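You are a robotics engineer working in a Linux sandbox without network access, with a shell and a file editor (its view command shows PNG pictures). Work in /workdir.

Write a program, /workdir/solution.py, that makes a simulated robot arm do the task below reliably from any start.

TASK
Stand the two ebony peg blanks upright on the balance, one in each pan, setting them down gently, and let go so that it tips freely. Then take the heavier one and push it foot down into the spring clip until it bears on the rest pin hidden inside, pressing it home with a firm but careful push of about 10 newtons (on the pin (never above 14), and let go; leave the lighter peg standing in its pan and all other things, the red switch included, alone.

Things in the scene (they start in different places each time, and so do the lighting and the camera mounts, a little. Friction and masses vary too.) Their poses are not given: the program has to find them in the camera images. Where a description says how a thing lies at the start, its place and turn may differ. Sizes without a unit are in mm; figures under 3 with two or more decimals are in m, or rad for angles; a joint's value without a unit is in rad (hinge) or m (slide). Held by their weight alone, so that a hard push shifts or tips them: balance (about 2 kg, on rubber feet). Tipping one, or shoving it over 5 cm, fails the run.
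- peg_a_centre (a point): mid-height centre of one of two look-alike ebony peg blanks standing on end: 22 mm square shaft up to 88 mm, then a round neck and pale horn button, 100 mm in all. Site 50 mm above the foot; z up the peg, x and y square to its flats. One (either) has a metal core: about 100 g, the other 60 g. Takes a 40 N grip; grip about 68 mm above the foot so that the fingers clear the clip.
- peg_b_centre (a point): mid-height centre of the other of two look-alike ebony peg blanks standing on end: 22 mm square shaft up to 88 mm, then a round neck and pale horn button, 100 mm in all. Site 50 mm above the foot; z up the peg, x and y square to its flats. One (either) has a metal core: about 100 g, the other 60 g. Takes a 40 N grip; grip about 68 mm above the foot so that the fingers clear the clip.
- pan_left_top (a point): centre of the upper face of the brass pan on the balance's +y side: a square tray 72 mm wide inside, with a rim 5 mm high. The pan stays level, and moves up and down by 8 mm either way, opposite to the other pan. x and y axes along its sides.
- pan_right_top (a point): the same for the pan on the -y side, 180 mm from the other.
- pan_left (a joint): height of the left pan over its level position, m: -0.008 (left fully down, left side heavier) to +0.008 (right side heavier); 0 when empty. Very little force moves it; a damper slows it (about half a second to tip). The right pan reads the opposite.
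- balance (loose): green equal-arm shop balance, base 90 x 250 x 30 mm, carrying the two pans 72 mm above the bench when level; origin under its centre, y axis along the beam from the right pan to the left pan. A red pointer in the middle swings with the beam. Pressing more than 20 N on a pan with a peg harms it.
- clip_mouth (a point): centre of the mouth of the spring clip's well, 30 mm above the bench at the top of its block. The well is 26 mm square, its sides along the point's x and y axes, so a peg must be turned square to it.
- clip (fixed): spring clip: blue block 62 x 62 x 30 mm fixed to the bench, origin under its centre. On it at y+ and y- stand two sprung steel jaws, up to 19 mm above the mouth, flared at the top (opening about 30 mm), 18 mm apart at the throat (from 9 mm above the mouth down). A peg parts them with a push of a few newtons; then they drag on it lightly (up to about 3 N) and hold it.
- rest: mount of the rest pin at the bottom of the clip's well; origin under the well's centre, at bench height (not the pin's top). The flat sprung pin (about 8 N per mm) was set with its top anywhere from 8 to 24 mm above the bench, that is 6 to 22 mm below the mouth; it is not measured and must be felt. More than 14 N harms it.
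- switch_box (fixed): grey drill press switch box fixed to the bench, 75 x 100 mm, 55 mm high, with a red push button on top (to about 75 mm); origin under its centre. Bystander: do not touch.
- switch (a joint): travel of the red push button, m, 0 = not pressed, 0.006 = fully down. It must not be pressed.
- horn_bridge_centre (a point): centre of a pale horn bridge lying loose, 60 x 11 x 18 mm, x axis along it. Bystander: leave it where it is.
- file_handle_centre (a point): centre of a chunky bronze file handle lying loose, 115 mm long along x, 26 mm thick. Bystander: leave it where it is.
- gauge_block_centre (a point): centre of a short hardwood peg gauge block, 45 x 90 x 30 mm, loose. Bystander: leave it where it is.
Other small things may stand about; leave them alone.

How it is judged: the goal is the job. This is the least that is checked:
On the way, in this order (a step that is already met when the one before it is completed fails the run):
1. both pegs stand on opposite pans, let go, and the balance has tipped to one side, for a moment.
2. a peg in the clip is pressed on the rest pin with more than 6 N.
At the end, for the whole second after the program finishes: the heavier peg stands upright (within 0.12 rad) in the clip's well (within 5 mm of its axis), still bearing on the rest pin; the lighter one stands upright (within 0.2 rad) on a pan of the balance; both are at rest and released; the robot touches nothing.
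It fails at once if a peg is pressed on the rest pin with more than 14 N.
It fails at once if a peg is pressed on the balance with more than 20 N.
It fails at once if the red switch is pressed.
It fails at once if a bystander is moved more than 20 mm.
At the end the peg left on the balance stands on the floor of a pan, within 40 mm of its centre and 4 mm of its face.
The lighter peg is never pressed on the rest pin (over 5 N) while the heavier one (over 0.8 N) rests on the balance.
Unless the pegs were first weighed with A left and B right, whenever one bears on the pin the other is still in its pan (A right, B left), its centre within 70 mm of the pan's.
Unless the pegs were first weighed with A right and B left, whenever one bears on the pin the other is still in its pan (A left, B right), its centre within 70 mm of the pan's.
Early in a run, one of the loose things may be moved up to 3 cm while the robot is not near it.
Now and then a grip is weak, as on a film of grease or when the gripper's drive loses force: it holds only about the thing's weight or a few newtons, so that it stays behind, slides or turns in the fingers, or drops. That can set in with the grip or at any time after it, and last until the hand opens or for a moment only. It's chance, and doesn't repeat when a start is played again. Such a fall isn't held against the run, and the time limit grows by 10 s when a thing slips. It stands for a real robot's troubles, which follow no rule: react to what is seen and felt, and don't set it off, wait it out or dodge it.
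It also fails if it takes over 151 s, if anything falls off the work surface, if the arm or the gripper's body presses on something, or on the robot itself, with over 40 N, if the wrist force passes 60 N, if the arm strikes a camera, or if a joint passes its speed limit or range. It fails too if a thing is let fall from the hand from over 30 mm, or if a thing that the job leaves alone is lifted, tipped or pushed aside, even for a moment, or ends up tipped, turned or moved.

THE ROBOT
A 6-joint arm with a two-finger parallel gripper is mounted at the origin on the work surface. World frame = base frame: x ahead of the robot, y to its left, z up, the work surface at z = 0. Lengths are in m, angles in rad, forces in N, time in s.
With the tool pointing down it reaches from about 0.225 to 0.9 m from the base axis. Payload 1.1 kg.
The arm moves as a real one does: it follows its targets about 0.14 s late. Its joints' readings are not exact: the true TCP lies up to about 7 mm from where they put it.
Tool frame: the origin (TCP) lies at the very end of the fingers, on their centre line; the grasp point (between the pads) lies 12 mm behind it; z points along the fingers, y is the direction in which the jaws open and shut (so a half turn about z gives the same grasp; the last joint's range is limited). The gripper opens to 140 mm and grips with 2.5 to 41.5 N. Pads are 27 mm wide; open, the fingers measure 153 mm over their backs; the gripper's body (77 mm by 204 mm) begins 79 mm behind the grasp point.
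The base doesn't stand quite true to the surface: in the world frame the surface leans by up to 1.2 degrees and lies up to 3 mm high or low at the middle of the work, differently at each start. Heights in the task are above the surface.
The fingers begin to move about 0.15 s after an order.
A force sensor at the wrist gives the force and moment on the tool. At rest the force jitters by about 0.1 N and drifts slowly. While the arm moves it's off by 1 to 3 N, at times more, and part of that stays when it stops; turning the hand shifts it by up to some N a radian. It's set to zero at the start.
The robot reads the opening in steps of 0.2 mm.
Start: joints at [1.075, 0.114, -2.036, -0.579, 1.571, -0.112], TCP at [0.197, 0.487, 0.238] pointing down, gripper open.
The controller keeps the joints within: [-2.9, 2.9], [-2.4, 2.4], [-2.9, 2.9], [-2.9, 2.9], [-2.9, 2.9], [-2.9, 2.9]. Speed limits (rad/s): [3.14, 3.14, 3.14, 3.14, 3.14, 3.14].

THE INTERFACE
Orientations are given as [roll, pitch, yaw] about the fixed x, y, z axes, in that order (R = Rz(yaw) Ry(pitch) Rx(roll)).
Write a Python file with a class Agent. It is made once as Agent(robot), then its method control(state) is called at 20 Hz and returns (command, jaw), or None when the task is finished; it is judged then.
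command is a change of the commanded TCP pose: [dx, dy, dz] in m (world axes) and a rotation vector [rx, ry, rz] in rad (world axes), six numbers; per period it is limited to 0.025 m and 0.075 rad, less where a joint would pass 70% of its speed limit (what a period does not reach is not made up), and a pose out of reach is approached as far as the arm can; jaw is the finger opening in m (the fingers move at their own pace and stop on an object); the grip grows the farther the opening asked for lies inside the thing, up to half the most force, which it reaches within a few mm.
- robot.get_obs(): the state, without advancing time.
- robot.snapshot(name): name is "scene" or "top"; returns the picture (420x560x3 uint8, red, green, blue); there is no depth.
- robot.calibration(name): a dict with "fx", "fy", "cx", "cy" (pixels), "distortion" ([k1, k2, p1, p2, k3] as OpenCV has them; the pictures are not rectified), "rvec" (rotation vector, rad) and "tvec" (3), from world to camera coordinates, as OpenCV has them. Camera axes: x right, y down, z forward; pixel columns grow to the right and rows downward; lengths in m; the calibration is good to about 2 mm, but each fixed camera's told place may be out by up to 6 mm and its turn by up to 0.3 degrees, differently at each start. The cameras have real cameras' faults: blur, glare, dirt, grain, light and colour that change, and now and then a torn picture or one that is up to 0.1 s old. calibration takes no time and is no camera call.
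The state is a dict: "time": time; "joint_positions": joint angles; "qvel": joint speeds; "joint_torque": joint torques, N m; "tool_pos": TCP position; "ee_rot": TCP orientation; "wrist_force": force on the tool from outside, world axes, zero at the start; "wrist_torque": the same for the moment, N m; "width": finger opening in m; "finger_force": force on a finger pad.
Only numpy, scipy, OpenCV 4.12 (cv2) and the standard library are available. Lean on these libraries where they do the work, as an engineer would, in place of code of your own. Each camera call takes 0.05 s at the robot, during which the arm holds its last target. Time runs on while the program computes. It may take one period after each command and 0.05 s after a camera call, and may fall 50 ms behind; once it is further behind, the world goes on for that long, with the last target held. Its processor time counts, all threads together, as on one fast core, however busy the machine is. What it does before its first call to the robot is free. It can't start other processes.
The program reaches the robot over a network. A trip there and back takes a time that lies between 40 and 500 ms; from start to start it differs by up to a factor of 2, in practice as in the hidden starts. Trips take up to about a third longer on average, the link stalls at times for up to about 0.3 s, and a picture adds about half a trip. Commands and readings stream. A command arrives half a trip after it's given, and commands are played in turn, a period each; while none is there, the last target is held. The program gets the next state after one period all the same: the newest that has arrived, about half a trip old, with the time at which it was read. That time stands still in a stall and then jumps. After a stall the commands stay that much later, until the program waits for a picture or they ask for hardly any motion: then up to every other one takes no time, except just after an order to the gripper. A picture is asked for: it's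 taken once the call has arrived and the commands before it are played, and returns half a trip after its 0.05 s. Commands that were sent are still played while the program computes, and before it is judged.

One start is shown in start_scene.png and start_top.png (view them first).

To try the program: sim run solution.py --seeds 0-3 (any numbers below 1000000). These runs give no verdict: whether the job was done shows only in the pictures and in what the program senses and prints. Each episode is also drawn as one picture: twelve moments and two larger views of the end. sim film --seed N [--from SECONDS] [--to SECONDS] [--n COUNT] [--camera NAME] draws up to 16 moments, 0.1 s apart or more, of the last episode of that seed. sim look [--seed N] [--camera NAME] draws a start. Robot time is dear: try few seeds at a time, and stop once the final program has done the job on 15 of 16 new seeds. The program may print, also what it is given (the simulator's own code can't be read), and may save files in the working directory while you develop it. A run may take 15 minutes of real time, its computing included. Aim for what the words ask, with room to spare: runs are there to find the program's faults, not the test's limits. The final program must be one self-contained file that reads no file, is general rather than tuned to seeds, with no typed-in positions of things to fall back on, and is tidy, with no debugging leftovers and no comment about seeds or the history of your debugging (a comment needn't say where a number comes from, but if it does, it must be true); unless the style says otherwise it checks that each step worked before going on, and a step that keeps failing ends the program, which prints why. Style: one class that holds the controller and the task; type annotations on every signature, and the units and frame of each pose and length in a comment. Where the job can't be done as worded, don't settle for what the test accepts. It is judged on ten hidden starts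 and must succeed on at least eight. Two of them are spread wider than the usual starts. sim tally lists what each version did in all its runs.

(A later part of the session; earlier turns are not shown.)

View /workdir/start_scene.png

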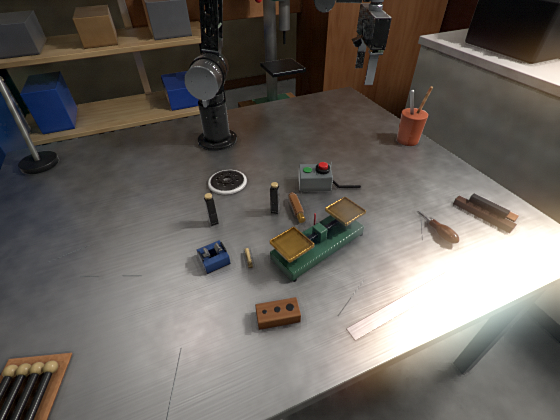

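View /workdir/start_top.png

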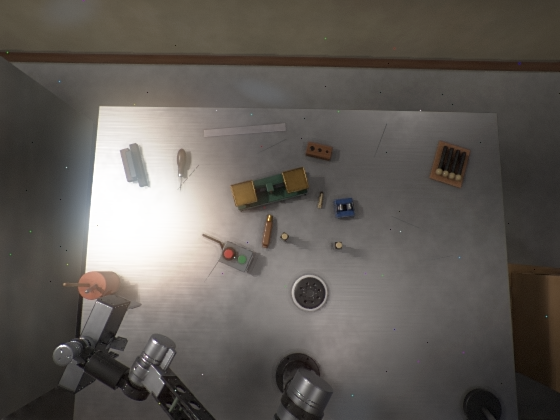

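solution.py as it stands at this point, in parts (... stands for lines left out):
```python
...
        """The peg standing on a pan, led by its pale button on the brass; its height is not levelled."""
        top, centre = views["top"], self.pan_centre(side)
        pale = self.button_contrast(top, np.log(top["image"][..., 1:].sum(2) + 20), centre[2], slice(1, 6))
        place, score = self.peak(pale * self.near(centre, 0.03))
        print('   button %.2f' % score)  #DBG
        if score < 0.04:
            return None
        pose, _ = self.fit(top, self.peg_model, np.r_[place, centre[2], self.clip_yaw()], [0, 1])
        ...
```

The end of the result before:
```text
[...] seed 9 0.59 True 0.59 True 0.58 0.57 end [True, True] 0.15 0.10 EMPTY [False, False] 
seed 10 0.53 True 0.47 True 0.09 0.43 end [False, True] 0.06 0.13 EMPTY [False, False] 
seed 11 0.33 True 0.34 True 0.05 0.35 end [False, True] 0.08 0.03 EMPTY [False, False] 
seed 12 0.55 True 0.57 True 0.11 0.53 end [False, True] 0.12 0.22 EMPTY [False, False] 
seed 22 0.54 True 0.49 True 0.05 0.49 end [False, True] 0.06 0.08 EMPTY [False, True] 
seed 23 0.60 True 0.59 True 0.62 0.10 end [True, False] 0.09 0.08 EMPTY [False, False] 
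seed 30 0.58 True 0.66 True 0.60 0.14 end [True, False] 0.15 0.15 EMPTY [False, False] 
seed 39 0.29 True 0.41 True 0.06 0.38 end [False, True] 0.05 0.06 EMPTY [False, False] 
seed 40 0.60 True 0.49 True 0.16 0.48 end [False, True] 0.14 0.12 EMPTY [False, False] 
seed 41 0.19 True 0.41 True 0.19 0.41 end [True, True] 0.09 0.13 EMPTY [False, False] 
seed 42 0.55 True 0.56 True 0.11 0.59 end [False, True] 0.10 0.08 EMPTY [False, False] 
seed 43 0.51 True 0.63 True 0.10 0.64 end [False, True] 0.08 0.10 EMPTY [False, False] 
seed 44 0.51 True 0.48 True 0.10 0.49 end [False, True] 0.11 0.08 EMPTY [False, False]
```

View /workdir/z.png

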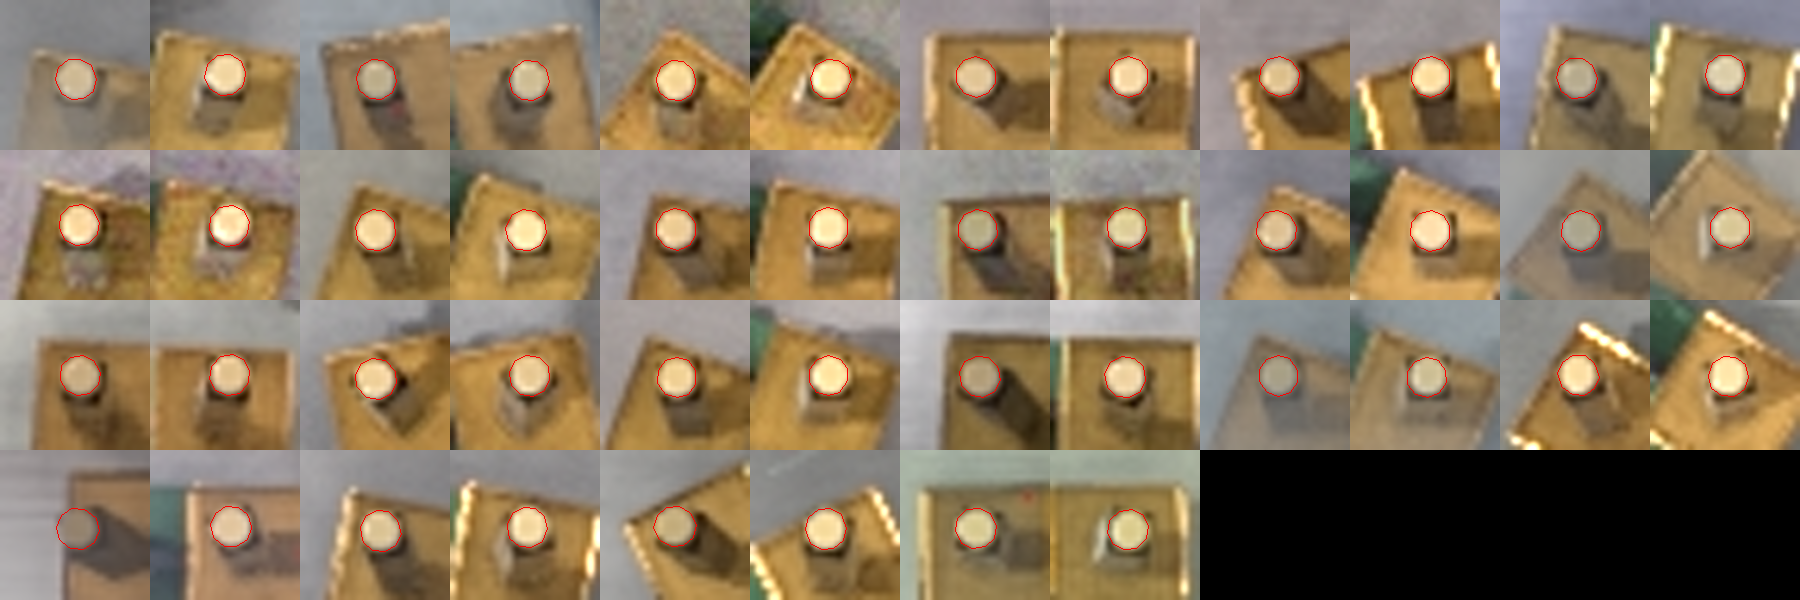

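```bash
cd /workdir; python3 - <<'E'
from ed import *
rep("if score < 0.04:","if score < (0.05 if side in self.set_down else 0.18):")
rep("pale * self.near(centre, 0.03)","pale * self.near(centre, 0.025)")
rep('''                        return
''','''                        self.report(f"the peg stands {1000 * np.linalg.norm(offset[:2]):.1f} mm from the well's axis, "
                                    f"{1000 * (MOUTH_HEIGHT - offset[2]):.0f} mm deep")
                        return
''')
save()
E
cp solution.py debug_version.py; sed -i '/#DBG/d' solution.py; awk 'length>120{print FILENAME": "FNR" "length}' solution.py; wc solution.py; sed -n 1,470p solution.py
```

```bash
cd /workdir; sed -n '471,$p' solution.py
```

```text
solution.py: 416 122
 1044  7064 59900 solution.py
"""Weigh two pegs on a balance and press the heavier one into a spring clip.

Lengths are in m, angles in rad, forces in N and times in s. Positions are in the
world frame unless a comment names another. A "pose" is [x, y, z, yaw] of the point
under a thing's centre. The two cameras and the arm disagree by some millimetres, so
a "sighting" keeps one pose per camera, fine moves rest on differences seen by one
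camera, and heights are found by touch.
"""
from __future__ import annotations

from collections import deque
from typing import Any, Callable, Generator

import cv2
import numpy as np
from scipy.ndimage import map_coordinates
from scipy.spatial.transform import Rotation
from scipy.special import expit

Array = np.ndarray
Part = tuple[str, Array]                # material, corners of a prism (lower ring, upper ring)
Model = Callable[[Array], list[Part]]   # pose -> parts in the world frame, rearmost first
Sighting = dict[str, Array]             # camera name -> pose
View = dict[str, Any]                   # camera name, picture and its colour maps
Steps = Generator[Array, None, Any]     # yields one arm command a period, returns a result

PERIOD = 0.05
CAMERAS = ("scene", "top")
UP = np.array([0.0, 0.0, 1.0])
LEFT, RIGHT = 1, -1                     # the pans, by the sign of their y on the balance
TRIES = 4

# Plan views cover the arm's reach in front of the base.
CELL = 0.0025                           # m per cell
MAP_ORIGIN = np.array([0.2, -0.6])      # m, world x and y of the first cell
MAP_SIZE = (280, 480)                   # cells along x and y

# Sizes, m; heights are above the bench or above the peg's foot.
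PEG_WIDTH = 0.022
PEG_HEIGHT = 0.100
PAN_HEIGHT = 0.072
PAN_ARM = 0.090
PAN_TRAVEL = 0.008
MOUTH_HEIGHT = 0.030
JAW_HEIGHT = 0.019                      # above the mouth
TOUCH_OFFSET = 0.026                    # along the clip's x axis: block top, clear of the jaws
TIP_HEIGHT = 0.057                      # TCP above the foot of a gripped peg
CARRY_HEIGHT = 0.125                    # foot of a carried peg
TRAVEL_HEIGHT = 0.215                   # TCP of the empty hand
OPENING = 0.062
NARROW_OPENING = 0.052
GRASP_DEPTH = 0.012                     # grasp point behind the TCP
PARK_RADIUS = 0.30                      # from the base axis

RESPONSE = 0.75                         # s until the readings show a command's whole effect
STALL = 0.45                            # s by which a stalled link can hold a command up
ARM_STIFFNESS = 5000.0                  # N/m, upwards at the TCP
PIN_STIFFNESS = 3200.0                  # N/m, arm and rest pin in series
SENSOR_DEPTH = 0.26                     # m, wrist sensor behind the TCP

PIN_FORCE = 10.0                        # N on the rest pin
PUSH_LIMIT = 12.5                       # N on pin and jaws together
JAW_DRAG = 3.0                          # N, the most that the jaws drag on a peg
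FIRM_GRIP = 12.0                        # N on a pad


class Agent:
    """Perception, arm control and the task, which runs as a generator of commands."""

    def __init__(self, robot: Any) -> None:
        self.robot = robot
        self.cameras = {name: self.read_camera(name) for name in CAMERAS}
        self.state = robot.get_obs()
        self.position = np.array(self.state["tool_pos"], float)          # commanded TCP
        self.attitude = Rotation.from_euler("xyz", self.state["ee_rot"])  # commanded, tool to world
        self.jaw = OPENING
        self.wrenches: deque[Array] = deque(maxlen=6)   # wrist force (N) and moment (N m), world axes
        self.gliding = 0.0                              # N, upward wrist force just before the last contact
        self.first_top: View = {}                       # top view from before anything was touched
        self.views: dict[str, View] = {}                # by camera, the latest with the arm out of the way
        self.mismatch = np.zeros(4)                     # pose by the scene camera less pose by the top one
        self.datum = 0.0                                # m, mean world z of the bench by stereo
        self.arm_error = np.zeros(3)                    # m, world: place by the top camera less by the arm
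        self.reach: dict[str, Array] = {}               # m, world, by camera: held peg's foot less the TCP
        self.balance: Sighting = {}
        self.clip: Sighting = {}
        self.switch: list[Part] = []                    # room kept free around the red switch
        self.loose: list[Sighting] = []                 # pegs waiting on the bench
        self.on_pan: dict[int, Sighting] = {}           # pegs seen on the pans, by side
        self.set_down: dict[int, Array] = {}            # m, world, by side: TCP when the peg was let go
        self.vacated: list[Array] = []                  # m, world: bench spots that pegs were taken from
        self.steps = self.run()

    def control(self, state: dict[str, Any]) -> tuple[Array, float] | None:
        self.state = state
        self.wrenches.append(np.r_[state["wrist_force"], state["wrist_torque"]])
        command = next(self.steps, None)
        return None if command is None else (command, self.jaw)

    def report(self, text: str) -> None:
        print(f"[{self.state['time']:5.1f} s] {text}")

    # ------------------------------------------------------------------ shapes

    @staticmethod
    def turn(yaw: float, pitch: float = 0.0) -> Array:
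        """Rotation matrix Rz(yaw) Ry(pitch)."""
        return cv2.Rodrigues(yaw * UP)[0] @ cv2.Rodrigues(np.array([0.0, pitch, 0.0]))[0]

    @staticmethod
    def wrap(angle: float, period: float) -> float:
        return (angle + period / 2) % period - period / 2

    @staticmethod
    def box(material: str, y: float, size_x: float, size_y: float, low: float, high: float) -> Part:
        """A box centred on (0, y); m, in the thing's own frame."""
        ring = np.array([[1, 1], [-1, 1], [-1, -1], [1, -1]]) * [size_x / 2, size_y / 2] + [0, y]
        return material, np.column_stack([np.tile(ring, (2, 1)), np.repeat([low, high], 4)])

    @staticmethod
    def disc(material: str, radius: float, low: float, high: float) -> Part:
        """A cylinder about the z axis; m, in the thing's own frame."""
        angle = np.arange(20) * np.pi / 5
        return material, np.column_stack(
            [radius * np.cos(angle), radius * np.sin(angle), np.repeat([low, high], 10)])

    def placed(self, parts: list[Part], pose: Array) -> list[Part]:
        """Parts moved to a world pose; a fifth number in the pose is a pitch."""
        rotation = self.turn(*pose[3:])
        return [(material, corners @ rotation.T + pose[:3]) for material, corners in parts]

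    def peg_model(self, pose: Array) -> list[Part]:
        return self.placed([self.box("ebony", 0, PEG_WIDTH, PEG_WIDTH, 0, 0.088),
                            self.disc("ebony", 0.007, 0.088, 0.095),
                            self.disc("horn", 0.010, 0.095, PEG_HEIGHT)], pose)

    def lying_model(self, pose: Array) -> list[Part]:
        """A peg on its side; the pose is that of its centre, with x towards the button."""
        return self.peg_model(np.r_[pose[:3] - self.turn(pose[3])[:, 0] * PEG_HEIGHT / 2, pose[3], np.pi / 2])

    def held_model(self, pose: Array) -> list[Part]:
        """A peg between the fingers: its pose and pitch, then how far (m) it has slid down."""
        hand = np.r_[pose[:3] + (self.turn(*pose[3:5]) @ UP - UP) * (TIP_HEIGHT + GRASP_DEPTH) + pose[5] * UP, pose[3]]
        front = np.sign(self.turn(pose[3])[:, 1] @ (self.cameras["scene"]["eye"] - self.position))
        sides = []
        for side in (-front, front):
            finger = self.box(f"finger {side}", side * 0.0157, 0.027, 0.006, TIP_HEIGHT, 0.115)
            pad = self.box("pad", side * 0.0119, 0.027, 0.0018, TIP_HEIGHT, 0.105)
            sides.append(self.placed([pad, finger], hand))
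        return sides[0][::-1] + self.peg_model(pose[:5]) + sides[1]

    def clip_model(self, pose: Array) -> list[Part]:
        parts = [self.box("block", 0, 0.062, 0.062, 0, MOUTH_HEIGHT),
                 self.box("well", 0, 0.026, 0.026, MOUTH_HEIGHT, 0.0301)]
        for side in (-1, 1):
            parts += [self.box("back", side * 0.029, 0.026, 0.004, MOUTH_HEIGHT, 0.042),
                      self.box("spring", side * 0.020, 0.020, 0.014, MOUTH_HEIGHT, 0.034),
                      self.box("jaw", side * 0.0135, 0.020, 0.006, 0.031, 0.048)]
        return self.placed(parts, pose)

    def pans_model(self, pose: Array) -> list[Part]:
        """The two pans; a sixth number in the pose raises the left one and lowers the right one (m)."""
        lift = pose[5] if len(pose) > 5 else 0.0
        return self.placed([self.box(f"pan {side}", side * PAN_ARM, 0.077, 0.077, 0.069 + side * lift,
                                     0.077 + side * lift) for side in (LEFT, RIGHT)], pose[:4])

    def loaded_pans_model(self, pose: Array) -> list[Part]:
        """The pans, partly hidden from the scene camera by the pegs on them."""
        return self.pans_model(pose) + [self.peg_model(peg["scene"])[0] for peg in self.on_pan.values()]

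    def pan_centre(self, side: int, camera: str = "top") -> Array:
        """World position of a level pan's face, as that camera sees it."""
        pan = {name: pose[:3] + self.turn(pose[3]) @ [0, side * PAN_ARM, PAN_HEIGHT]
               for name, pose in self.balance.items()}
        return self.levelled(pan, 0.0)[camera]

    # ----------------------------------------------------------------- cameras

    def read_camera(self, name: str) -> dict[str, Array]:
        told = self.robot.calibration(name)
        camera = {key: np.array(told[key], float) for key in ("rvec", "tvec", "distortion")}
        camera["matrix"] = np.array([[told["fx"], 0, told["cx"]], [0, told["fy"], told["cy"]], [0, 0, 1]])
        camera["rotation"] = cv2.Rodrigues(camera["rvec"])[0]
        camera["eye"] = -camera["rotation"].T @ camera["tvec"]     # m, world
        return camera

    def project(self, name: str, points: Array) -> Array:
        """Pixels (column, row) of world points."""
        camera = self.cameras[name]
        return cv2.projectPoints(points, camera["rvec"], camera["tvec"],
                                 camera["matrix"], camera["distortion"])[0][:, 0]

    def at_height(self, name: str, point: Array, z: float) -> Array:
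        """The world point at height z on the camera's ray through a world point."""
        eye = self.cameras[name]["eye"]
        return eye + (point[:3] - eye) * (z - eye[2]) / (point[2] - eye[2])

    def stereo_height(self, sighting: Sighting, above: float) -> float:
        """World z of a thing's foot, from both cameras' rays to the point that far above it."""
        eyes = [self.cameras[name]["eye"] for name in CAMERAS]
        rays = [sighting[name][:3] + above * UP - eye for name, eye in zip(CAMERAS, eyes)]
        along = np.linalg.lstsq(np.column_stack([rays[0], -rays[1]]), eyes[1] - eyes[0], rcond=None)[0]
        return float(eyes[0][2] + along[0] * rays[0][2] - above)

    def levelled(self, sighting: Sighting, above: float, z: float | None = None) -> Sighting:
        """A sighting slid along the cameras' rays to world height z, by default its stereo height."""
        z = self.stereo_height(sighting, above) - self.datum if z is None else z
        return {name: np.r_[self.at_height(name, pose[:3] + above * UP, z + above)[:2], z, pose[3:]]
                for name, pose in sighting.items()}

    def look(self, name: str) -> View:
        """Take a picture and derive colour maps that are relative to the grey bench."""
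        picture = np.asarray(self.robot.snapshot(name))
        small = cv2.resize(picture, None, fx=0.25, fy=0.25, interpolation=cv2.INTER_AREA)
        bench = cv2.resize(cv2.medianBlur(small, 35), picture.shape[1::-1]).astype(np.float32) + 5
        image = picture.astype(np.float32)
        even = cv2.GaussianBlur(image, (0, 0), 0.6) * bench.mean(2, keepdims=True) / bench
        grey = even.mean(2)
        red, green, blue = cv2.split(even / (grey[..., None] + 25))
        around = cv2.morphologyEx(grey, cv2.MORPH_CLOSE, np.ones((19, 19), np.uint8))
        tint = 100 * np.dstack([red - green, green - blue])
        return {"name": name, "image": image, "tint": tint, "grey": grey,
                "tone": np.dstack([tint, 10 * np.sqrt(image.mean(2) + 5)]),
                "yellow": np.clip(np.minimum(red, green) - blue - np.maximum(green - red, 0), 0, 0.35),
                "green": np.clip(green - np.maximum(red, (red + blue) / 2), 0, 0.2),
                "blue": np.clip(blue - np.maximum(red, green), 0, 0.25),
                "red": np.clip(red - green - 2 * np.abs(green - blue), 0, 1),
                "dark": np.clip(1 - (grey + 3) / (around + 3), 0, 0.4)}

    def sample(self, view: View, layer: str, points: Array) -> Array:
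        """Values of an image layer where some world points appear."""
        return map_coordinates(view[layer], self.project(view["name"], points).T[::-1], order=1)

    def plan(self, view: View, layer: Array, z: float) -> Array:
        """An image layer laid on the level plane at world height z."""
        camera = self.cameras[view["name"]]
        to_camera = np.column_stack([camera["rotation"][:, :2] * CELL,
                                     camera["rotation"] @ np.r_[MAP_ORIGIN, z] + camera["tvec"]])
        maps = cv2.initUndistortRectifyMap(camera["matrix"], camera["distortion"],
                                           np.linalg.inv(to_camera), np.eye(3), MAP_SIZE, cv2.CV_32FC1)
        return cv2.remap(layer, *maps, cv2.INTER_LINEAR)

    @staticmethod
    def shifted(plan: Array, offset: Array) -> Array:
        """A plan whose cells hold the value found at a world offset (m) from them."""
        return cv2.warpAffine(plan, np.column_stack([np.eye(2), -offset[:2] / CELL]), MAP_SIZE)

    @staticmethod
    def near(centre: Array, radius: float) -> Array:
        """Plan mask of the cells within a radius (m) of a world point."""
        cell = np.rint((centre[:2] - MAP_ORIGIN) / CELL).astype(int).tolist()
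        return cv2.circle(np.zeros(MAP_SIZE[::-1], np.float32), cell, round(radius / CELL), 1, -1)

    @staticmethod
    def peak(plan: Array) -> tuple[Array, float]:
        """World x and y of a plan's best cell, and its value."""
        _, value, _, cell = cv2.minMaxLoc(plan)
        return MAP_ORIGIN + CELL * np.array(cell), value

    @staticmethod
    def blobs(layer: Array, sigma: float) -> Array:
        return np.maximum(cv2.GaussianBlur(layer, (0, 0), sigma) - cv2.GaussianBlur(layer, (0, 0), 2 * sigma), 0)

    # ----------------------------------------------------------- model fitting

    @staticmethod
    def coverage(polygon: Array, pixels: Array) -> Array:
        """Share of each pixel (2 x n) that lies inside a convex polygon, with blurred edges."""
        edges = np.roll(polygon, -1, 0) - polygon
        normals = edges[:, ::-1] * [-1, 1] / (np.hypot(*edges.T)[:, None] + 1e-9)
        normals *= np.sign(np.sum(normals * (polygon.mean(0) - polygon)))
        depth = (normals @ pixels - np.sum(normals * polygon, 1)[:, None]).min(0)
        return expit(np.maximum(depth / 0.38, -15))

    def render(self, name: str, parts: list[Part], pixels: Array) -> tuple[Array, list[Array], list[Array]]:
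        """Share of each pixel taken by the background, by each material and by each tall side face."""
        eye = self.cameras[name]["eye"]
        background = np.ones(pixels.shape[1])
        materials: dict[str, Array] = {}
        faces = []
        for material, corners in reversed(parts):
            points = self.project(name, corners)
            outline = points[cv2.convexHull(points.astype(np.float32), returnPoints=False)[:, 0]]
            share = background * self.coverage(outline, pixels)
            background = background - share
            materials[material] = materials.get(material, 0) + share
            if len(corners) == 8 and np.linalg.norm(corners[4] - corners[0]) > 0.02:
                for face in ([0, 1, 5, 4], [1, 2, 6, 5], [2, 3, 7, 6], [3, 0, 4, 7]):
                    middle = corners[face].mean(0)
                    normal, ray = middle - corners.mean(0), eye - middle
                    facing = normal @ ray / np.sqrt((normal @ normal) * (ray @ ray))
                    if facing > 0:
                        faces.append(min(1, 5 * facing) * share * self.coverage(points[face], pixels))
        return background, list(materials.values()), faces

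    def fit(self, view: View, model: Model, starts: Array, free: list[int], layer: str = "image",
            rounds: int = 10, backdrop: Array | None = None) -> tuple[Array, float]:
        """Adjust the free entries of a pose until the rendered model matches the picture.

        It begins at the best of the starting poses (one a row). The colours of the parts and of a
        smooth background are solved for at each trial pose. Returns the pose and the share of the
        picture's variance that stays unexplained.
        """
        name, starts = view["name"], np.array(starts, float, ndmin=2)
        mask = np.zeros(view[layer].shape[:2], np.uint8)
        for start in starts:
            for _, corners in model(start):
                cv2.fillConvexPoly(mask, cv2.convexHull(np.rint(self.project(name, corners)).astype(np.int32)), 1)
        rows, columns = np.nonzero(cv2.dilate(mask, cv2.getStructuringElement(cv2.MORPH_ELLIPSE, (9, 9))))
        if len(rows) < 50:
            return starts[0], 1.0
        pixels = np.array([columns, rows], float)
        seen = view[layer][rows, columns].astype(float)
        pitch = max(7, int(np.sqrt(len(rows) / 20)))
        knots = (np.unique(pixels // pitch, axis=1) + 0.5) * pitch
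        shading = np.exp(-np.minimum(((pixels[:, None] - knots[..., None]) ** 2).sum(0) / (0.8 * pitch ** 2), 20))
        if backdrop is not None:
            shading = np.vstack([shading, backdrop[rows, columns].T / 20])
        unit = np.diag(np.where(np.isin(np.arange(starts.shape[1]), (3, 4)), 0.03, 0.001))[free]  # rad or m a step

        def misfit(pose: Array, weight: Array) -> Array:
            background, materials, faces = self.render(name, model(pose), pixels)
            basis = np.vstack([background, *materials, *faces, shading * background]) * weight
            ridge = np.diag(np.where(np.arange(len(basis)) <= len(materials), 1e-3, 0.5))
            target = seen * weight[:, None]
            return (basis.T @ np.linalg.solve(basis @ basis.T + ridge, basis @ target) - target).ravel()

        weight = np.ones(len(rows))
        pose = starts[np.argmin([np.abs(misfit(start, weight)).sum() for start in starts])]
        for count in range(rounds):
            residual = misfit(pose, weight)
            slope = np.array([(misfit(pose + 0.1 * step, weight) - residual) / 0.1 for step in unit])
            change = np.clip(-1.3 * np.linalg.lstsq(slope.T, residual, rcond=None)[0], -3, 3)
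            pose += change @ unit
            error = np.linalg.norm(residual.reshape(seen.shape), axis=1) / weight
            if count >= 2:
                weight = 1 / np.hypot(1, error / (3 * np.median(error) + 5))
            if count > 3 and np.abs(change).max() < 0.04:
                break
        return pose, float(np.mean(error ** 2) / (seen.var(0).sum() + 1e-6))

    @staticmethod
    def around(pose: Array, spread: float, count: int) -> Array:
        """A square grid of count x count poses, up to spread (m) from a pose in world x and y."""
        offsets = np.linspace(-spread, spread, count)
        return np.array([np.r_[pose[:2] + [x, y], pose[2:]] for x in offsets for y in offsets])

    def best_fit(self, view: View, model: Model, starts: list[Array], layer: str = "image") -> tuple[Array, float]:
        """Fit x, y and yaw from several starting poses and refine the best."""
        poses, misfits = zip(*(self.fit(view, model, start, [0, 1, 3], layer, 5) for start in starts))
        return self.fit(view, model, poses[int(np.argmin(misfits))], [0, 1, 3], layer)

    # ---------------------------------------------------------- finding things

    def find_balance(self, views: dict[str, View]) -> Sighting:
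        """The balance: two brass squares with green between them."""
        brass = sum(self.plan(view, view["yellow"], PAN_HEIGHT) for view in views.values())
        brass = np.maximum(3 * cv2.blur(brass, (27, 27)) - cv2.blur(brass, (45, 45)), 0)
        green = sum(self.plan(view, view["green"], 0.03) for view in views.values())
        green = np.sqrt(np.abs(cv2.blur(green, (31, 31))))
        yaws = np.arange(-np.pi / 2, np.pi / 2, 0.05)
        arms = [PAN_ARM * self.turn(yaw)[:, 1] for yaw in yaws]
        places, scores = zip(*(self.peak(self.shifted(brass, arm) * self.shifted(brass, -arm) * green)
                               for arm in arms))
        best = int(np.argmax(scores))
        pose, balance = np.r_[places[best], 0, yaws[best]], {}
        for name in ("top", "scene"):
            pose, _ = self.fit(views[name], self.pans_model, self.around(pose, 0.016, 5), [0, 1], "tint", 3)
            pose, _ = self.fit(views[name], self.pans_model, pose, [0, 1, 3], "tint")
            balance[name] = pose
        return balance

    def track_balance(self, view: View) -> None:
        """Follow the balance, which may have been moved since it was last seen."""
        known = np.r_[self.balance[view["name"]], 0, -PAN_TRAVEL * sum(self.set_down)]
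        seen, _ = self.fit(view, self.pans_model, self.around(known, 0.03, 7), [0, 1], "tint", 4)
        seen, _ = self.fit(view, self.pans_model, seen, [0, 1], "tint")
        shift = (seen - known)[:4]
        self.balance = {name: pose + shift for name, pose in self.balance.items()}
        if np.linalg.norm(shift) > 0.006:
            self.report(f"the balance has been moved by {1000 * np.linalg.norm(shift):.0f} mm")

    def read_balance(self, scene: View) -> float:
        """Height (m) of the left pan over its level position."""
        starts = [np.r_[self.balance["scene"], 0, lift] for lift in np.linspace(-1, 1, 5) * PAN_TRAVEL]
        return float(self.fit(scene, self.loaded_pans_model, np.array(starts), [5], "tint")[0][5])

    def find_switch(self, views: dict[str, View]) -> list[Part]:
        red = [self.blobs(self.plan(view, view["red"], 0.072), 6) for view in views.values()]
        return self.placed([self.disc("switch", 0.075, 0, 0.075)], np.r_[self.peak(red[0] * red[1])[0], 0, 0])

    def find_clip(self, views: dict[str, View]) -> Sighting:
        blue = {name: self.blobs(self.plan(view, view["blue"], 0.025), 8) for name, view in views.items()}
        place, _ = self.peak(blue["top"] * self.near(self.peak(blue["top"] * blue["scene"])[0], 0.03))
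        top, _ = self.best_fit(views["top"], self.clip_model,
                               [np.r_[place, 0, yaw] for yaw in np.arange(-4, 4) * np.pi / 8])
        top[3] = self.wrap(top[3], np.pi)
        scene = self.around(top + self.mismatch, 0.01, 5)
        for layer in ("tint", "tint", "image"):
            scene, _ = self.fit(views["scene"], self.clip_model, scene, [0, 1, 3], layer)
        return {"top": top, "scene": scene}

    def open_bench(self, balance: Array) -> Array:
        """Plan mask of the bench within reach, less the ground covered by a balance at that pose."""
        along = self.turn(balance[3])[:, 1]
        covered = np.max([self.near(balance[:3] + y * along, 0.052) for y in np.linspace(-0.085, 0.085, 9)], 0)
        return self.near(np.zeros(2), 0.88) * (1 - covered)

    def button_contrast(self, top: View, layer: Array, z: float, ranks: slice) -> Array:
        """Plan of how far a layer stands out on a button-sized spot, for a peg standing at world height z.

        The spot is compared with those ranks, from the lowest up, of eight samples around it.
        """
        plan = cv2.GaussianBlur(self.plan(top, layer, z + PEG_HEIGHT), (0, 0), 1)
        spokes = [self.turn(angle)[:, 0] for angle in np.arange(8) * np.pi / 4]
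        inner, outer = (np.sort([self.shifted(plan, radius * spoke) for spoke in spokes], 0) for radius in (0.005, 0.014))
        return inner[:5].mean(0) - outer[ranks].mean(0)

    def peg_evidence(self, view: View, z: float) -> Array:
        """Plan of how much it looks as if a peg stood with its foot at world height z."""
        if view["name"] == "top":
            # A button stands apart; the file's ferrule and the horn bridge run on in warm colours.
            warmth = view["tint"].sum(2) / 100
            warm = cv2.GaussianBlur(self.plan(view, warmth, z + PEG_HEIGHT), (0, 0), 1)
            beside = cv2.dilate(warm, cv2.circle(np.zeros((17, 17), np.uint8), (8, 8), 8, 1))
            spot = np.sqrt(np.maximum(self.button_contrast(view, warmth, z, slice(4, 8)), 0))
            return spot * np.clip(1.3 - beside / 0.3, 0.2, 1)
        button = self.plan(view, self.blobs(view["yellow"], 2), z + 0.098)
        shaft = np.sort([self.plan(view, view["dark"], z + height) for height in np.linspace(0.01, 0.07, 5)], 0)
        return button * cv2.GaussianBlur(shaft[:4].mean(0), (0, 0), 1.5)

    def fit_peg(self, view: View, foot: Array) -> tuple[Array, float]:
        return self.best_fit(view, self.peg_model, [np.r_[foot[:3], yaw] for yaw in np.arange(3) * np.pi / 6])

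    def find_standing_pegs(self, views: dict[str, View], z: float, area: Array, count: int) -> list[Sighting]:
        """Up to so many pegs that stand within a plan mask with their feet near world height z."""
        top_evidence = self.peg_evidence(views["top"], z) * area
        scene_evidence = self.peg_evidence(views["scene"], z)
        support = cv2.dilate(self.shifted(scene_evidence, self.mismatch), np.ones((9, 15), np.uint8))
        joint = top_evidence * (support + 0.004)
        found: list[Sighting] = []
        for _ in range(count + 2):
            place, score = self.peak(joint)
            if len(found) == count or score < 0.005:
                break
            joint *= 1 - self.near(place, 0.03)
            top, top_misfit = self.fit_peg(views["top"], np.r_[place, z])
            seen, _ = self.peak(scene_evidence * self.near(top + self.mismatch, 0.02))
            scene, scene_misfit = self.fit_peg(views["scene"], np.r_[seen, z])
            peg = self.levelled({"top": top, "scene": scene}, 0.08)
            if top_misfit + scene_misfit < 1.1 and abs(peg["top"][2] - z) < 0.016:
                found.append(peg)
        return found

    def sight_on_pan(self, scene: View, side: int, offset: Array, spread: float) -> Array | None:
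        """Scene pose of a peg standing within spread (m) of a world offset from a pan's centre, or None."""
        foot = self.pan_centre(side, "scene") + offset
        starts = [np.r_[foot + [0, y, z], self.clip_yaw()]
                  for y in np.arange(-spread, spread + 0.001, 0.003)
                  for z in np.linspace(-1, 1, 7) * (PAN_TRAVEL + spread / 2)]
        pose, _ = self.fit(scene, self.peg_model, np.array(starts), [0, 1], "tone", 4)
        pose, _ = self.fit(scene, self.peg_model, pose, [0, 1], "tone")
        axis = pose[:3] + np.outer([0.02, 0.035, 0.05, 0.065, PEG_HEIGHT], UP)
        *shaft, button = self.sample(scene, "grey", axis)
        bare_brass = self.sample(scene, "yellow", axis)[0] > 0.3 and shaft[0] > 0.4 * button
        return pose if max(shaft) < 0.9 * button and not bare_brass else None

    def find_peg_on_pan(self, views: dict[str, View], side: int) -> Sighting | None:
        """The peg standing on a pan, led by its pale button on the brass; its height is not levelled."""
        top, centre = views["top"], self.pan_centre(side)
```

```text
        pale = self.button_contrast(top, np.log(top["image"][..., 1:].sum(2) + 20), centre[2], slice(1, 6))
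        place, score = self.peak(pale * self.near(centre, 0.025))
        if score < (0.05 if side in self.set_down else 0.18):
            return None
        pose, _ = self.fit(top, self.peg_model, np.r_[place, centre[2], self.clip_yaw()], [0, 1])
        scene = self.sight_on_pan(views["scene"], side, pose[:3] - centre, 0.003)
        return None if scene is None else {"top": pose, "scene": scene}

    def find_lying_peg(self, views: dict[str, View]) -> Array | None:
        """Top camera's pose of a new dark bar with a pale button, on the bench or across a pan."""
        top = views["top"]
        change = np.log((self.first_top["grey"] + 8) / (top["grey"] + 8))
        plain = cv2.blur(top["green"] + top["blue"] + top["yellow"] / 2, (3, 3)) < 0.07
        darker = np.clip(change - cv2.blur(change, (61, 61)), 0, 0.4) * plain
        pans = sum(self.near(self.pan_centre(side), 0.04) for side in (LEFT, RIGHT))
        bench = self.open_bench(self.balance["top"]) * (1 - self.near(np.zeros(2), PARK_RADIUS))
        best, start = 0.011, None
        for z, area in ((PEG_WIDTH / 2, bench), (PAN_HEIGHT + 0.007, 2 * pans)):
            shaft = cv2.GaussianBlur(self.plan(top, np.minimum(darker, top["dark"]), z + 0.008), (0, 0), 2)
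            button = self.plan(top, self.blobs(top["yellow"], 1.2), z + 0.008)
            for yaw in np.arange(36) * np.pi / 18:
                along = self.turn(yaw)[:, 0]
                bar = np.min([self.shifted(shaft, x * along) for x in (-0.04, -0.018, 0.004, 0.026)], 0)
                place, score = self.peak(bar * self.shifted(button, 0.047 * along) * area)
                if score > best:
                    best, start = score, np.r_[place, z, yaw]
        if start is None:
            return None
        pose, misfit = self.fit(top, self.lying_model, start, [0, 1, 3], "tone")
        return pose if misfit < 0.4 else None

    def clip_yaw(self) -> float:
        return float(self.clip["top"][3] + self.clip["scene"][3]) / 2

    # ------------------------------------------------------------------ motion

    @staticmethod
    def pointing_down(yaw: float, pitch: float = 0.0) -> Rotation:
        return Rotation.from_euler("xyz", [np.pi, pitch, yaw])

    def step(self, shift: Array, spin: Array | None = None) -> Steps:
        """One period's command: a shift (m) and a rotation vector (rad), in world axes."""
        spin = np.zeros(3) if spin is None else spin
        self.position = self.position + shift
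        self.attitude = Rotation.from_rotvec(spin) * self.attitude
        yield np.r_[shift, spin]

    def wait(self, duration: float) -> Steps:
        """Hold still until the readings have advanced by that long."""
        yield np.zeros(6)
        until = self.state["time"] + duration - PERIOD
        while self.state["time"] < until:
            yield np.zeros(6)

    def settle(self) -> Steps:
        """Hold still until the readings show the arm at rest after the last command."""
        yield from self.wait(RESPONSE - 0.2)
        for _ in range(8):
            before = np.array(self.state["tool_pos"])
            yield from self.wait(0.25)
            if np.linalg.norm(self.state["tool_pos"] - before) < 0.0003:
                break

    def move(self, target: Array, attitude: Rotation | None = None, speed: float = 0.27) -> Steps:
        """Take the TCP along a straight line at a mean speed (m/s), starting and stopping softly."""
        shift = target - self.position
        spin = np.zeros(3) if attitude is None else (attitude * self.attitude.inv()).as_rotvec()
        length = np.linalg.norm(shift)
        duration = max(length / speed, np.sqrt(length / 0.25), np.linalg.norm(spin) / 0.8, 0.15)
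        for share in np.diff(-np.cos(np.linspace(0, np.pi, int(duration / PERIOD) + 2))) / 2:
            yield from self.step(share * shift, share * spin)

    def move_to_height(self, z: float, speed: float = 0.15) -> Steps:
        yield from self.move(np.r_[self.position[:2], z], speed=speed)

    def park(self) -> Steps:
        """Draw the empty hand up and back towards the base, out of both cameras' way."""
        yield from self.move_to_height(max(self.position[2], TRAVEL_HEIGHT))
        bearing = np.arctan2(self.position[1], self.position[0])
        yield from self.move(self.turn(bearing) @ [PARK_RADIUS, 0, TRAVEL_HEIGHT], self.pointing_down(bearing))

    def force(self, samples: int = 6) -> float:
        """Upward wrist force, averaged over the latest readings."""
        return float(np.array(self.wrenches)[-samples:, 2].mean())

    def feel_down(self, speed: float, trigger: float, floor: float) -> Steps:
        """Creep down until the wrist force passes the trigger (True) or the TCP reaches world z = floor."""
        times: deque[float] = deque(maxlen=3)
        forces = deque([self.force()], maxlen=50)
        while self.force(2) < trigger and self.position[2] > floor and self.holding():
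            times.append(self.state["time"])
            forces.append(self.force(1))
            stalled = len(times) == 3 and times[0] == times[2]
            yield from self.step(-UP * (0.0 if stalled else speed * PERIOD))
        self.gliding = float(np.median(forces))
        yield from self.wait(RESPONSE)
        return self.force(3) > trigger - 0.5

    def bears(self, wanted: float) -> Steps:
        """Push on a little; True if the wrist force builds up to the wanted value, False if the peg slips."""
        for _ in range(2):
            if self.force(3) < wanted:
                yield from self.move_to_height(self.position[2] - 0.0006)
                yield from self.wait(RESPONSE)
        return self.force(3) >= wanted and self.holding_well()

    def ease_off(self, wanted: float, stiffness: float = ARM_STIFFNESS) -> Steps:
        """Rise just enough to bring the wrist force down to about the wanted value."""
        yield from self.move(self.position + UP * max(self.force(3) - wanted, 0) / stiffness, speed=0.005)

    # ---------------------------------------------------------------- gripping

    def holding(self) -> bool:
        return bool(self.state["width"] > 0.008)

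    def hang(self) -> float:
        """Height (m) of the TCP over the peg's foot when it was gripped."""
        return float(-self.reach["top"][2])

    def holding_well(self) -> bool:
        return bool(abs(self.state["width"] - PEG_WIDTH) < 0.0012 and self.state["finger_force"] > FIRM_GRIP)

    def grip(self) -> Steps:
        """Close slowly, so that the pads square and centre the peg; True if the grip is good."""
        while self.jaw > PEG_WIDTH - 0.004:
            self.jaw -= 0.003
            yield np.zeros(6)
        self.jaw = 0.0
        yield from self.wait(RESPONSE + 0.1)
        if not self.holding_well():
            yield from self.wait(STALL)
        return self.holding_well()

    def release(self, opening: float = OPENING) -> Steps:
        """Let the grip fade, then open."""
        for width in np.r_[np.linspace(PEG_WIDTH - 0.004, PEG_WIDTH, 5), np.linspace(PEG_WIDTH + 0.002, opening, 4)]:
            self.jaw = float(width)
            yield np.zeros(6)
        yield from self.wait(0.2)

    def regrip(self, z: float) -> Steps:
        """Take a fresh grip, with the TCP at world height z, on a peg that rests on something."""
        self.report("the grip is slipping: gripping again")
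        yield from self.release(0.036)
        yield from self.move_to_height(z)
        return (yield from self.grip())

    def room(self, points: Array) -> float:
        """Least level distance (m) from some world points to the taller things on the bench."""
        tall = self.pans_model(self.balance["top"]) + self.clip_model(self.clip["top"])[:1] + self.switch
        tall += self.placed([self.box("base", 0, 0.09, 0.25, 0, 0.03)], self.balance["top"])
        tall += [self.peg_model(peg["top"])[0] for peg in self.loose]
        outlines = [cv2.convexHull(corners[:, :2].astype(np.float32)) for _, corners in tall]
        return min(-cv2.pointPolygonTest(outline, point[:2].tolist(), True) for outline in outlines for point in points)

    def finger_room(self, foot: Array, yaw: float) -> float:
        """Room (m) around the open fingers when they stand about a world point."""
        corners = np.array([[x, y, 0] for x in (-0.014, 0, 0.014) for y in (-0.042, -0.028, 0.028, 0.042)])  # m, tool
        return self.room(foot + corners @ self.turn(yaw).T)

    def grip_yaw(self, peg: Sighting) -> float:
        """Tool yaw square to the peg that leaves the fingers room, near the clip's yaw if it can."""
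        off = self.wrap(peg["scene"][3] - self.clip_yaw(), np.pi / 2)
        yaws = self.clip_yaw() + np.array([off, off - np.copysign(np.pi / 2, off)])
        room = [self.finger_room(peg["top"][:3], yaw) for yaw in yaws]
        return float(yaws[int(room[0] < min(room[1], 0.018))])

    def pick(self, peg: Sighting, yaw: float, room: float = np.inf) -> Steps:
        """Come down on a standing peg, grip it and lift it; True if it came along.

        With little room (m) for the fingers, it feels its way down and grips where it is stopped.
        """
        target = peg["top"][:3] - self.arm_error + TIP_HEIGHT * UP
        opening = self.jaw = OPENING if room > 0.015 else NARROW_OPENING
        yield from self.move(np.r_[target[:2], TRAVEL_HEIGHT], self.pointing_down(yaw))
        if room > 0.04:
            yield from self.move(target, speed=0.13)
        else:
            yield from self.move(target + 0.022 * UP, speed=0.1)
            yield from self.settle()
            empty = self.force()
            if (yield from self.feel_down(0.004, empty + 2.2, target[2])):
                self.report("a finger has met something: gripping higher up")
                yield from self.ease_off(empty - 5)
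        self.reach = {name: pose[:3] - self.position for name, pose in peg.items()}
        sense, last_skew = 1, np.inf
        for _ in range(TRIES + 1):
            if (yield from self.grip()):
                yield from self.move_to_height(CARRY_HEIGHT + self.hang(), 0.1)
                yield from self.wait(0.2)
                return self.holding()
            width, missed = self.state["width"], not self.holding()
            self.report(f"poor grip ({1000 * width:.1f} mm, {self.state['finger_force']:.1f} N)")
            yield from self.release(opening)
            if missed:
                break
            # The width tells how far the peg is askew between the pads, but not which way.
            skew = np.arcsin(min(width / (PEG_WIDTH * np.sqrt(2)), 1)) - np.pi / 4
            if skew > 0.04:
                sense, last_skew = -sense if skew > last_skew else sense, skew
                yaw += 1.15 * sense * skew
                yield from self.move(self.position, self.pointing_down(yaw))
        return False

    def pick_from_bench(self, peg: Sighting) -> Steps:
        """Check from above where the peg stands now, then pick it up; True if it came along."""
        yield from self.move(np.r_[peg["top"][:2], TRAVEL_HEIGHT], self.pointing_down(self.grip_yaw(peg)))
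        view = self.look("scene")
        self.track_balance(view)
        place, _ = self.peak(self.peg_evidence(view, peg["scene"][2]) * self.near(peg["scene"], 0.04))
        starts = np.array([peg["scene"], np.r_[place, peg["scene"][2:]]])
        shift = self.fit(view, self.peg_model, starts, [0, 1])[0] - peg["scene"]
        if np.linalg.norm(shift) > 0.006:
            self.report(f"the peg has been moved by {1000 * np.linalg.norm(shift):.0f} mm")
            peg = {name: pose + shift for name, pose in peg.items()}
        self.vacated.append(peg["top"][:3])
        yaw = self.grip_yaw(peg)
        return (yield from self.pick(peg, yaw, self.finger_room(peg["top"][:3], yaw)))

    def carry(self, place: Array) -> Steps:
        """Bring the TCP over a world point, square to the clip, passing above pegs on the pans."""
        path = np.linspace(self.position[:2], place[:2], 60)
        if any(np.linalg.norm(path - other[:2], axis=1).min() < 0.06 for other in self.set_down.values()):
            yield from self.move_to_height(PAN_HEIGHT + PAN_TRAVEL + CARRY_HEIGHT + self.hang())
        yield from self.move(np.r_[place[:2], self.position[2]], self.pointing_down(self.clip_yaw()), 0.2)

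    def fit_held_peg(self, view: View) -> tuple[Array, float, float]:
        """The held peg's foot as the scene camera sees it (m, world), its slide down (m) and its pitch."""
        expected = self.position + self.reach["scene"]
        grid = np.linspace(-0.012, 0.012, 7)
        starts = np.array([np.r_[expected + [x, y, -slide], self.clip_yaw(), 0, slide]
                           for x in grid[::2] for y in grid for slide in (0, 0.012, 0.024, 0.036)])
        backdrop = self.views["scene"]["tone"]
        pose, _ = self.fit(view, self.held_model, starts, [0, 1, 5], "tone", 5, backdrop)
        pose, misfit = self.fit(view, self.held_model, pose, [0, 1, 5], "tone", 10, backdrop)
        turned, turned_misfit = self.fit(view, self.held_model, pose, [0, 1, 4, 5], "tone", 12, backdrop)
        if abs(turned[4]) > 0.09 and turned_misfit < 0.85 * misfit:
            pose = turned
        # The slide shows twice: against the fingers, and against where the foot should be.
        ray = pose[:3] - self.cameras["scene"]["eye"]
        sunk = (expected - pose[:3]) @ (UP - np.r_[ray[:2], 0] * ray[2] / (ray[:2] @ ray[:2]))
        slide = float(sunk + pose[5]) / 2
        return pose[:3], slide if slide > 0.006 else 0.0, float(pose[4])

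    def inspect_held_peg(self) -> Steps:
        """Look at the held peg, righting it if it has turned; returns the view, its foot and its slide."""
        yield from self.wait(0.35)
        view = self.look("scene")
        foot, slide, pitch = self.fit_held_peg(view)
        if pitch and self.holding():
            self.report(f"the peg has turned by {pitch:+.2f} rad in the fingers: righting it")
            counter = Rotation.from_rotvec(-pitch * self.turn(self.clip_yaw())[:, 1])
            yield from self.move(self.position, counter * self.attitude)
            yield from self.wait(0.35)
            view = self.look("scene")
            foot, slide, _ = self.fit_held_peg(view)
        yield np.zeros(6)
        return view, foot, slide

    # ---------------------------------------------------------------- recovery

    def step_back(self) -> Steps:
        """Open the hand, park it and take fresh pictures."""
        self.jaw = OPENING
        yield from self.park()
        self.views = {name: self.look(name) for name in CAMERAS}
        yield np.zeros(6)

    def pick_lying(self, pose: Array) -> Steps:
        """Grip a lying peg with the hand leaning over its button, and lift it.

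        Returns the peg's foot in the tool frame (m) and the tool pitch that makes it upright, or None.
< truncated lines 273-306 >
...2, 1.57, 1.9])    # rad, tool yaw less the spot's bearing
        choices = [(spot, np.arctan2(spot[1], spot[0]) + turn) for spot in self.vacated for turn in sideways]
        spot, end_yaw = choices[int(np.argmax([min(self.room(at + body @ self.turn(to).T), 0.04) - 0.003 * abs(to - yaw)
                                               for at, to in choices]))]
        attitude = self.pointing_down(end_yaw, pitch)
        target = spot - self.arm_error - attitude.apply(foot)
        above = np.r_[target[:2], self.position[2]]
        yield from self.move(above, self.pointing_down((yaw + end_yaw) / 2))
        yield from self.move(above, attitude)
        yield from self.move(target + 0.013 * UP, speed=0.14)
        yield from self.settle()
        hanging = self.force()
        yield from self.feel_down(0.004, hanging + 1.5, target[2] - 0.016)
        yield from self.ease_off(hanging + 0.8)
        yield from self.release()

    def find_strays(self, count: int) -> Steps:
        """Up to so many pegs that stand on the bench or the clip; a fallen one is stood up first."""
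        for _ in range(TRIES):
            pegs = self.find_standing_pegs(self.views, 0.0, self.open_bench(self.balance["top"]), count)
            if len(pegs) == count:
                return pegs
            self.loose = pegs
            lying = self.find_lying_peg(self.views)
            if lying is not None:
                self.report("a peg has fallen over: standing it up")
                if (hold := (yield from self.pick_lying(lying))) is not None:
                    yield from self.stand_on_bench(*hold)
            yield from self.step_back()
        raise RuntimeError("a peg was lost and could not be found or stood up again")

    # ---------------------------------------------------------------- weighing

    def survey(self) -> Steps:
        """Find the balance, the clip and both pegs, and check that the cameras agree on them."""
        for _ in range(TRIES):
            self.views = {name: self.look(name) for name in CAMERAS}
            self.first_top = self.views["top"]
            balance = self.find_balance(self.views)
            self.mismatch = (balance["scene"] - balance["top"]) * [1, 1, 0, 0]
            clip = self.find_clip(self.views)
            self.datum = (self.stereo_height(balance, PAN_HEIGHT) + self.stereo_height(clip, MOUTH_HEIGHT)) / 2
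            self.loose = self.find_standing_pegs(self.views, 0.0, self.open_bench(balance["top"]), 2)
            yield np.zeros(6)
            discord = (clip["scene"] - clip["top"]) - (balance["scene"] - balance["top"])
            if len(self.loose) == 2 and np.linalg.norm(discord[:2]) < 0.018 and abs(discord[3]) < 0.1:
                self.balance, self.clip = self.levelled(balance, PAN_HEIGHT), self.levelled(clip, MOUTH_HEIGHT)
                self.switch = self.find_switch(self.views)
                return
        raise RuntimeError("could not find the balance, the clip and two pegs")

    def stand_on_pan(self, side: int) -> Steps:
        """Lower the held peg until the pan has given way under it, and let go; True if it stands."""
        yield from self.carry(self.pan_centre(side))
        yield from self.move_to_height(CARRY_HEIGHT + self.hang())
        view, foot, slide = yield from self.inspect_held_peg()
        self.track_balance(view)
        if not self.holding():
            return False
        foot = self.at_height("scene", foot, self.position[2] - self.hang() - slide)
        place = (self.pan_centre(side) - self.reach["top"] + self.pan_centre(side, "scene") + self.position - foot) / 2
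        stop = self.pan_centre(side)[2] - PAN_TRAVEL + self.hang()    # TCP z with the pan on its stop
        yield from self.move(np.r_[place[:2], stop + 1.3 * slide + 0.028], speed=0.08)
        yield from self.move_to_height(stop + 1.3 * slide + 0.021, 0.02)
        yield from self.move_to_height(stop + 1.3 * slide + 0.012, 0.01)
        yield from self.wait(0.4)
        before = self.force()
        # The descent ends short of the stop, unless the peg hangs lower than it was gripped.
        if (yield from self.feel_down(0.0025, before + 1.8, stop + 0.003)):
            yield from self.ease_off(before + 0.5)
        self.set_down[side] = self.position
        yield from self.release()
        yield from self.move_to_height(TRAVEL_HEIGHT)
        for _ in range(2):
            if self.sight_on_pan(self.look("scene"), side, np.zeros(3), 0.012) is not None:
                return True
        return False

    def weigh(self) -> Steps:
        """Stand a peg on each pan; returns the side that sinks."""
        for _ in range(TRIES + 2):
            for side in (LEFT, RIGHT):
                if side not in self.on_pan:
                    apart = [np.linalg.norm((peg["top"] - self.balance["top"])[:2]) for peg in self.loose]
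                    peg = self.loose.pop(int(np.argmax(apart)))
                    if not ((yield from self.pick_from_bench(peg)) and (yield from self.stand_on_pan(side))):
                        self.report("the peg did not get onto its pan")
                        break
            yield from self.step_back()
            self.track_balance(self.views["top"])
            seen = {side: self.find_peg_on_pan(self.views, side) for side in (LEFT, RIGHT)}
            self.on_pan = {side: peg for side, peg in seen.items() if peg is not None}
            self.set_down = {side: self.set_down.get(side, peg["top"][:3]) for side, peg in self.on_pan.items()}
            if len(self.on_pan) < 2:
                self.loose = yield from self.find_strays(2 - len(self.on_pan))
                continue
            lift = self.read_balance(self.views["scene"])
            self.report(f"the left pan stands {1000 * lift:+.1f} mm from level")
            if abs(abs(lift) - PAN_TRAVEL) < PAN_TRAVEL / 2:
                return RIGHT if lift > 0 else LEFT
        raise RuntimeError("could not get a clear reading with a peg standing on each pan")

    # ----------------------------------------------------------------- seating

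    def locate_mouth(self) -> Steps:
        """World TCP position that puts the held peg's foot in the middle of the mouth, or None.

        The foot is sighted above the clip, then touched on the block beside the jaws. The touch
        gives the height, and with that the picture gives the foot's place relative to the clip.
        """
        aim = self.clip["top"][:3] + MOUTH_HEIGHT * UP - self.reach["top"]
        for _ in range(TRIES):
            hover = aim + 0.075 * UP
            yield from self.move(hover)
            _, foot, slide = yield from self.inspect_held_peg()
            if not self.holding():
                return None
            guess = self.mouth_by_sight(hover, foot, aim[2] + slide)
            yield from self.move(guess + TOUCH_OFFSET * self.turn(self.clip_yaw())[:, 0] + 0.035 * UP)
            yield from self.move_to_height(guess[2] + 0.3 * slide + 0.009, 0.05)
            yield from self.settle()
            hanging, sag = self.force(), self.state["tool_pos"][2] - self.position[2]
            touched = yield from self.feel_down(0.0025, hanging + 1.2, aim[2] - 0.012)
            z = self.state["tool_pos"][2] - sag
            if not self.holding():
                return None
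            if touched and (yield from self.bears(hanging + 5.5)):
                mouth = self.mouth_by_sight(hover, foot, z)
                if np.linalg.norm(mouth[:2] - aim[:2]) < 0.005:
                    mouth[:2] += 0.3 * (aim - mouth)[:2]
                return mouth
            yield from self.regrip(aim[2])
            yield from self.move_to_height(aim[2] + 0.035)
        raise RuntimeError("could not feel the top of the clip")

    def mouth_by_sight(self, hover: Array, foot: Array, z: float) -> Array:
        """World TCP position for the mouth, from its height z and the foot as seen with the TCP at hover."""
        clip = self.clip["scene"][:3]
        foot = self.at_height("scene", foot, clip[2] + MOUTH_HEIGHT + hover[2] - z)
        return np.r_[(hover + clip - foot)[:2], z]

    def away_from_contact(self, free: Array, hang: float) -> Array:
        """Level unit vector (world) away from where the foot, hang (m) below the TCP, is caught."""
        wrench = np.mean(self.wrenches, axis=0) - free
        moment = wrench[3:] + np.cross((SENSOR_DEPTH + hang) * UP, wrench[:3])    # N m, about the foot
        away = np.cross(moment, UP)
        return away / (np.linalg.norm(away) + 1e-9)

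    def insert(self, mouth: Array) -> Steps:
        """Push the peg through the jaws and down the well, then press it home; True if that was felt.

        If it slips at the jaws, it is gripped afresh and lifted clear for another try.
        """
        start = mouth[2] + JAW_HEIGHT + 0.002
        yield from self.move_to_height(start + 0.003)
        yield from self.move(np.r_[mouth[:2], start + 0.003])
        yield from self.move_to_height(start)
        yield from self.settle()
        free, sag = np.mean(self.wrenches, axis=0), self.state["tool_pos"][2] - self.position[2]
        through = False                         # whether the foot has passed the jaws' throat
        for _ in range(2 * TRIES):
            if not through and not (yield from self.feel_down(0.004, free[2] + 8, mouth[2] + 0.003)):
                through = True
                if self.force() > free[2] + JAW_DRAG or not self.holding_well():
                    if self.holding() and (yield from self.regrip(mouth[2] + 0.008)):
                        yield from self.move_to_height(mouth[2] + 0.04)
                    return False
            trigger = np.clip(self.force(), free[2] + 1, free[2] + JAW_DRAG) + 1.6
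            if through and not (yield from self.feel_down(0.002, trigger, mouth[2] - 0.028)):
                if self.position[2] <= mouth[2] - 0.028 or not self.holding():
                    return False
                continue
            height = self.state["tool_pos"][2] - sag - mouth[2]
            if through and height < -0.0035:
                return (yield from self.press_home(free[2]))
            self.report("the foot is caught on an edge: shifting it")
            away = self.away_from_contact(free, mouth[2] - MOUTH_HEIGHT - self.clip["top"][2])
            yield from self.move_to_height(mouth[2] + max(height, 0) + 0.002)
            yield from self.move(self.position + 0.0022 * away, speed=0.01)
            yield from self.wait(RESPONSE)
        return False

    def press_home(self, hanging: float) -> Steps:
        """Raise the force on the pin in small settled steps, then ease off so the peg stays on it.

        Hanging is the upward wrist force with the peg in the air.
        """
        wanted = min(self.gliding + PIN_FORCE, hanging + PUSH_LIMIT)
        contact = self.position[2] + (self.force(3) - self.gliding) / PIN_STIFFNESS     # TCP z on meeting the pin
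        for _ in range(TRIES):
            while self.holding_well() and self.position[2] > contact - 0.007:
                lack = wanted - self.force(4)
                if lack < 0.5:
                    self.report(f"pressed home with about {self.force(4) - self.gliding:.1f} N on the pin")
                    for _ in range(TRIES):
                        if self.force(3) > hanging + 2.8:
                            yield from self.ease_off(hanging + 1.5, 1.5 * PIN_STIFFNESS)
                            yield from self.wait(RESPONSE)
                    return True
                yield from self.move_to_height(self.position[2] - 0.85 * min(lack, 6) / PIN_STIFFNESS, 0.003)
                yield from self.wait(RESPONSE + STALL)
            yield from self.ease_off(hanging + 1.5, PIN_STIFFNESS)
            yield from self.regrip(contact)
        return False

    def put_in_clip(self) -> Steps:
        """Carry the held peg to the clip and press it home; False once it is lost or stuck in the clip."""
        yield from self.carry(self.clip["top"][:3] - self.reach["top"])
        for _ in range(TRIES):
            mouth = yield from self.locate_mouth()
            if mouth is None:
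                return False
            if (yield from self.insert(mouth)):
                return True
            if self.position[2] < mouth[2] + 0.03:
                return False
        raise RuntimeError("the peg keeps slipping at the clip's jaws")

    def find_peg_at_clip(self) -> Sighting | None:
        """The peg that stands in the clip or on it."""
        for z in (0.016, 0.034):
            pegs = self.find_standing_pegs(self.views, z, self.near(self.clip["top"], 0.035), 1)
            if pegs:
                return pegs[0]
        return None

    def seat(self, side: int) -> Steps:
        """Take the peg from that pan, press it into the clip and check that it sits there."""
        feet = {pan: self.levelled(peg, PEG_HEIGHT, self.pan_centre(pan)[2] - PAN_TRAVEL * pan * side)["top"][:3]
                for pan, peg in self.on_pan.items()}
        error = (feet[RIGHT] - self.set_down[RIGHT]) * [1, 1, 0]
        if np.linalg.norm(error) < 0.018:
            self.arm_error = error
        del self.set_down[side]
        held = yield from self.pick({name: feet[side] - self.pan_centre(side) + self.pan_centre(side, name)
                                     for name in CAMERAS}, self.clip_yaw())
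        for _ in range(TRIES):
            pressed = held and (yield from self.put_in_clip())
            yield from self.release()
            for _ in range(2):
                yield from self.step_back()
                peg = self.find_peg_at_clip()
                if not pressed:
                    break
                if peg is not None:
                    offset = peg["top"][:3] - self.clip["top"][:3]
                    if np.linalg.norm(offset[:2]) < 0.008 and offset[2] < MOUTH_HEIGHT:
                        self.report(f"the peg stands {1000 * np.linalg.norm(offset[:2]):.1f} mm from the well's axis, "
                                    f"{1000 * (MOUTH_HEIGHT - offset[2]):.0f} mm deep")
                        return
            self.report("the peg is not home: taking it up again")
            if peg is None and (peg := self.find_peg_on_pan(self.views, side)) is not None:
                peg = self.levelled(peg, 0.08)
            if peg is not None:
                held = yield from self.pick(peg, self.clip_yaw())
            else:
                held = yield from self.pick_from_bench((yield from self.find_strays(1))[0])
        raise RuntimeError("could not press the peg home")

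    def run(self) -> Steps:
        try:
            yield from self.survey()
            heavy = yield from self.weigh()
            yield from self.seat(heavy)
            if self.find_peg_on_pan(self.views, -heavy) is None:
                raise RuntimeError("the lighter peg is no longer seen on its pan")
            self.report("done")
        except RuntimeError as error:
            self.report(f"giving up: {error}")
```

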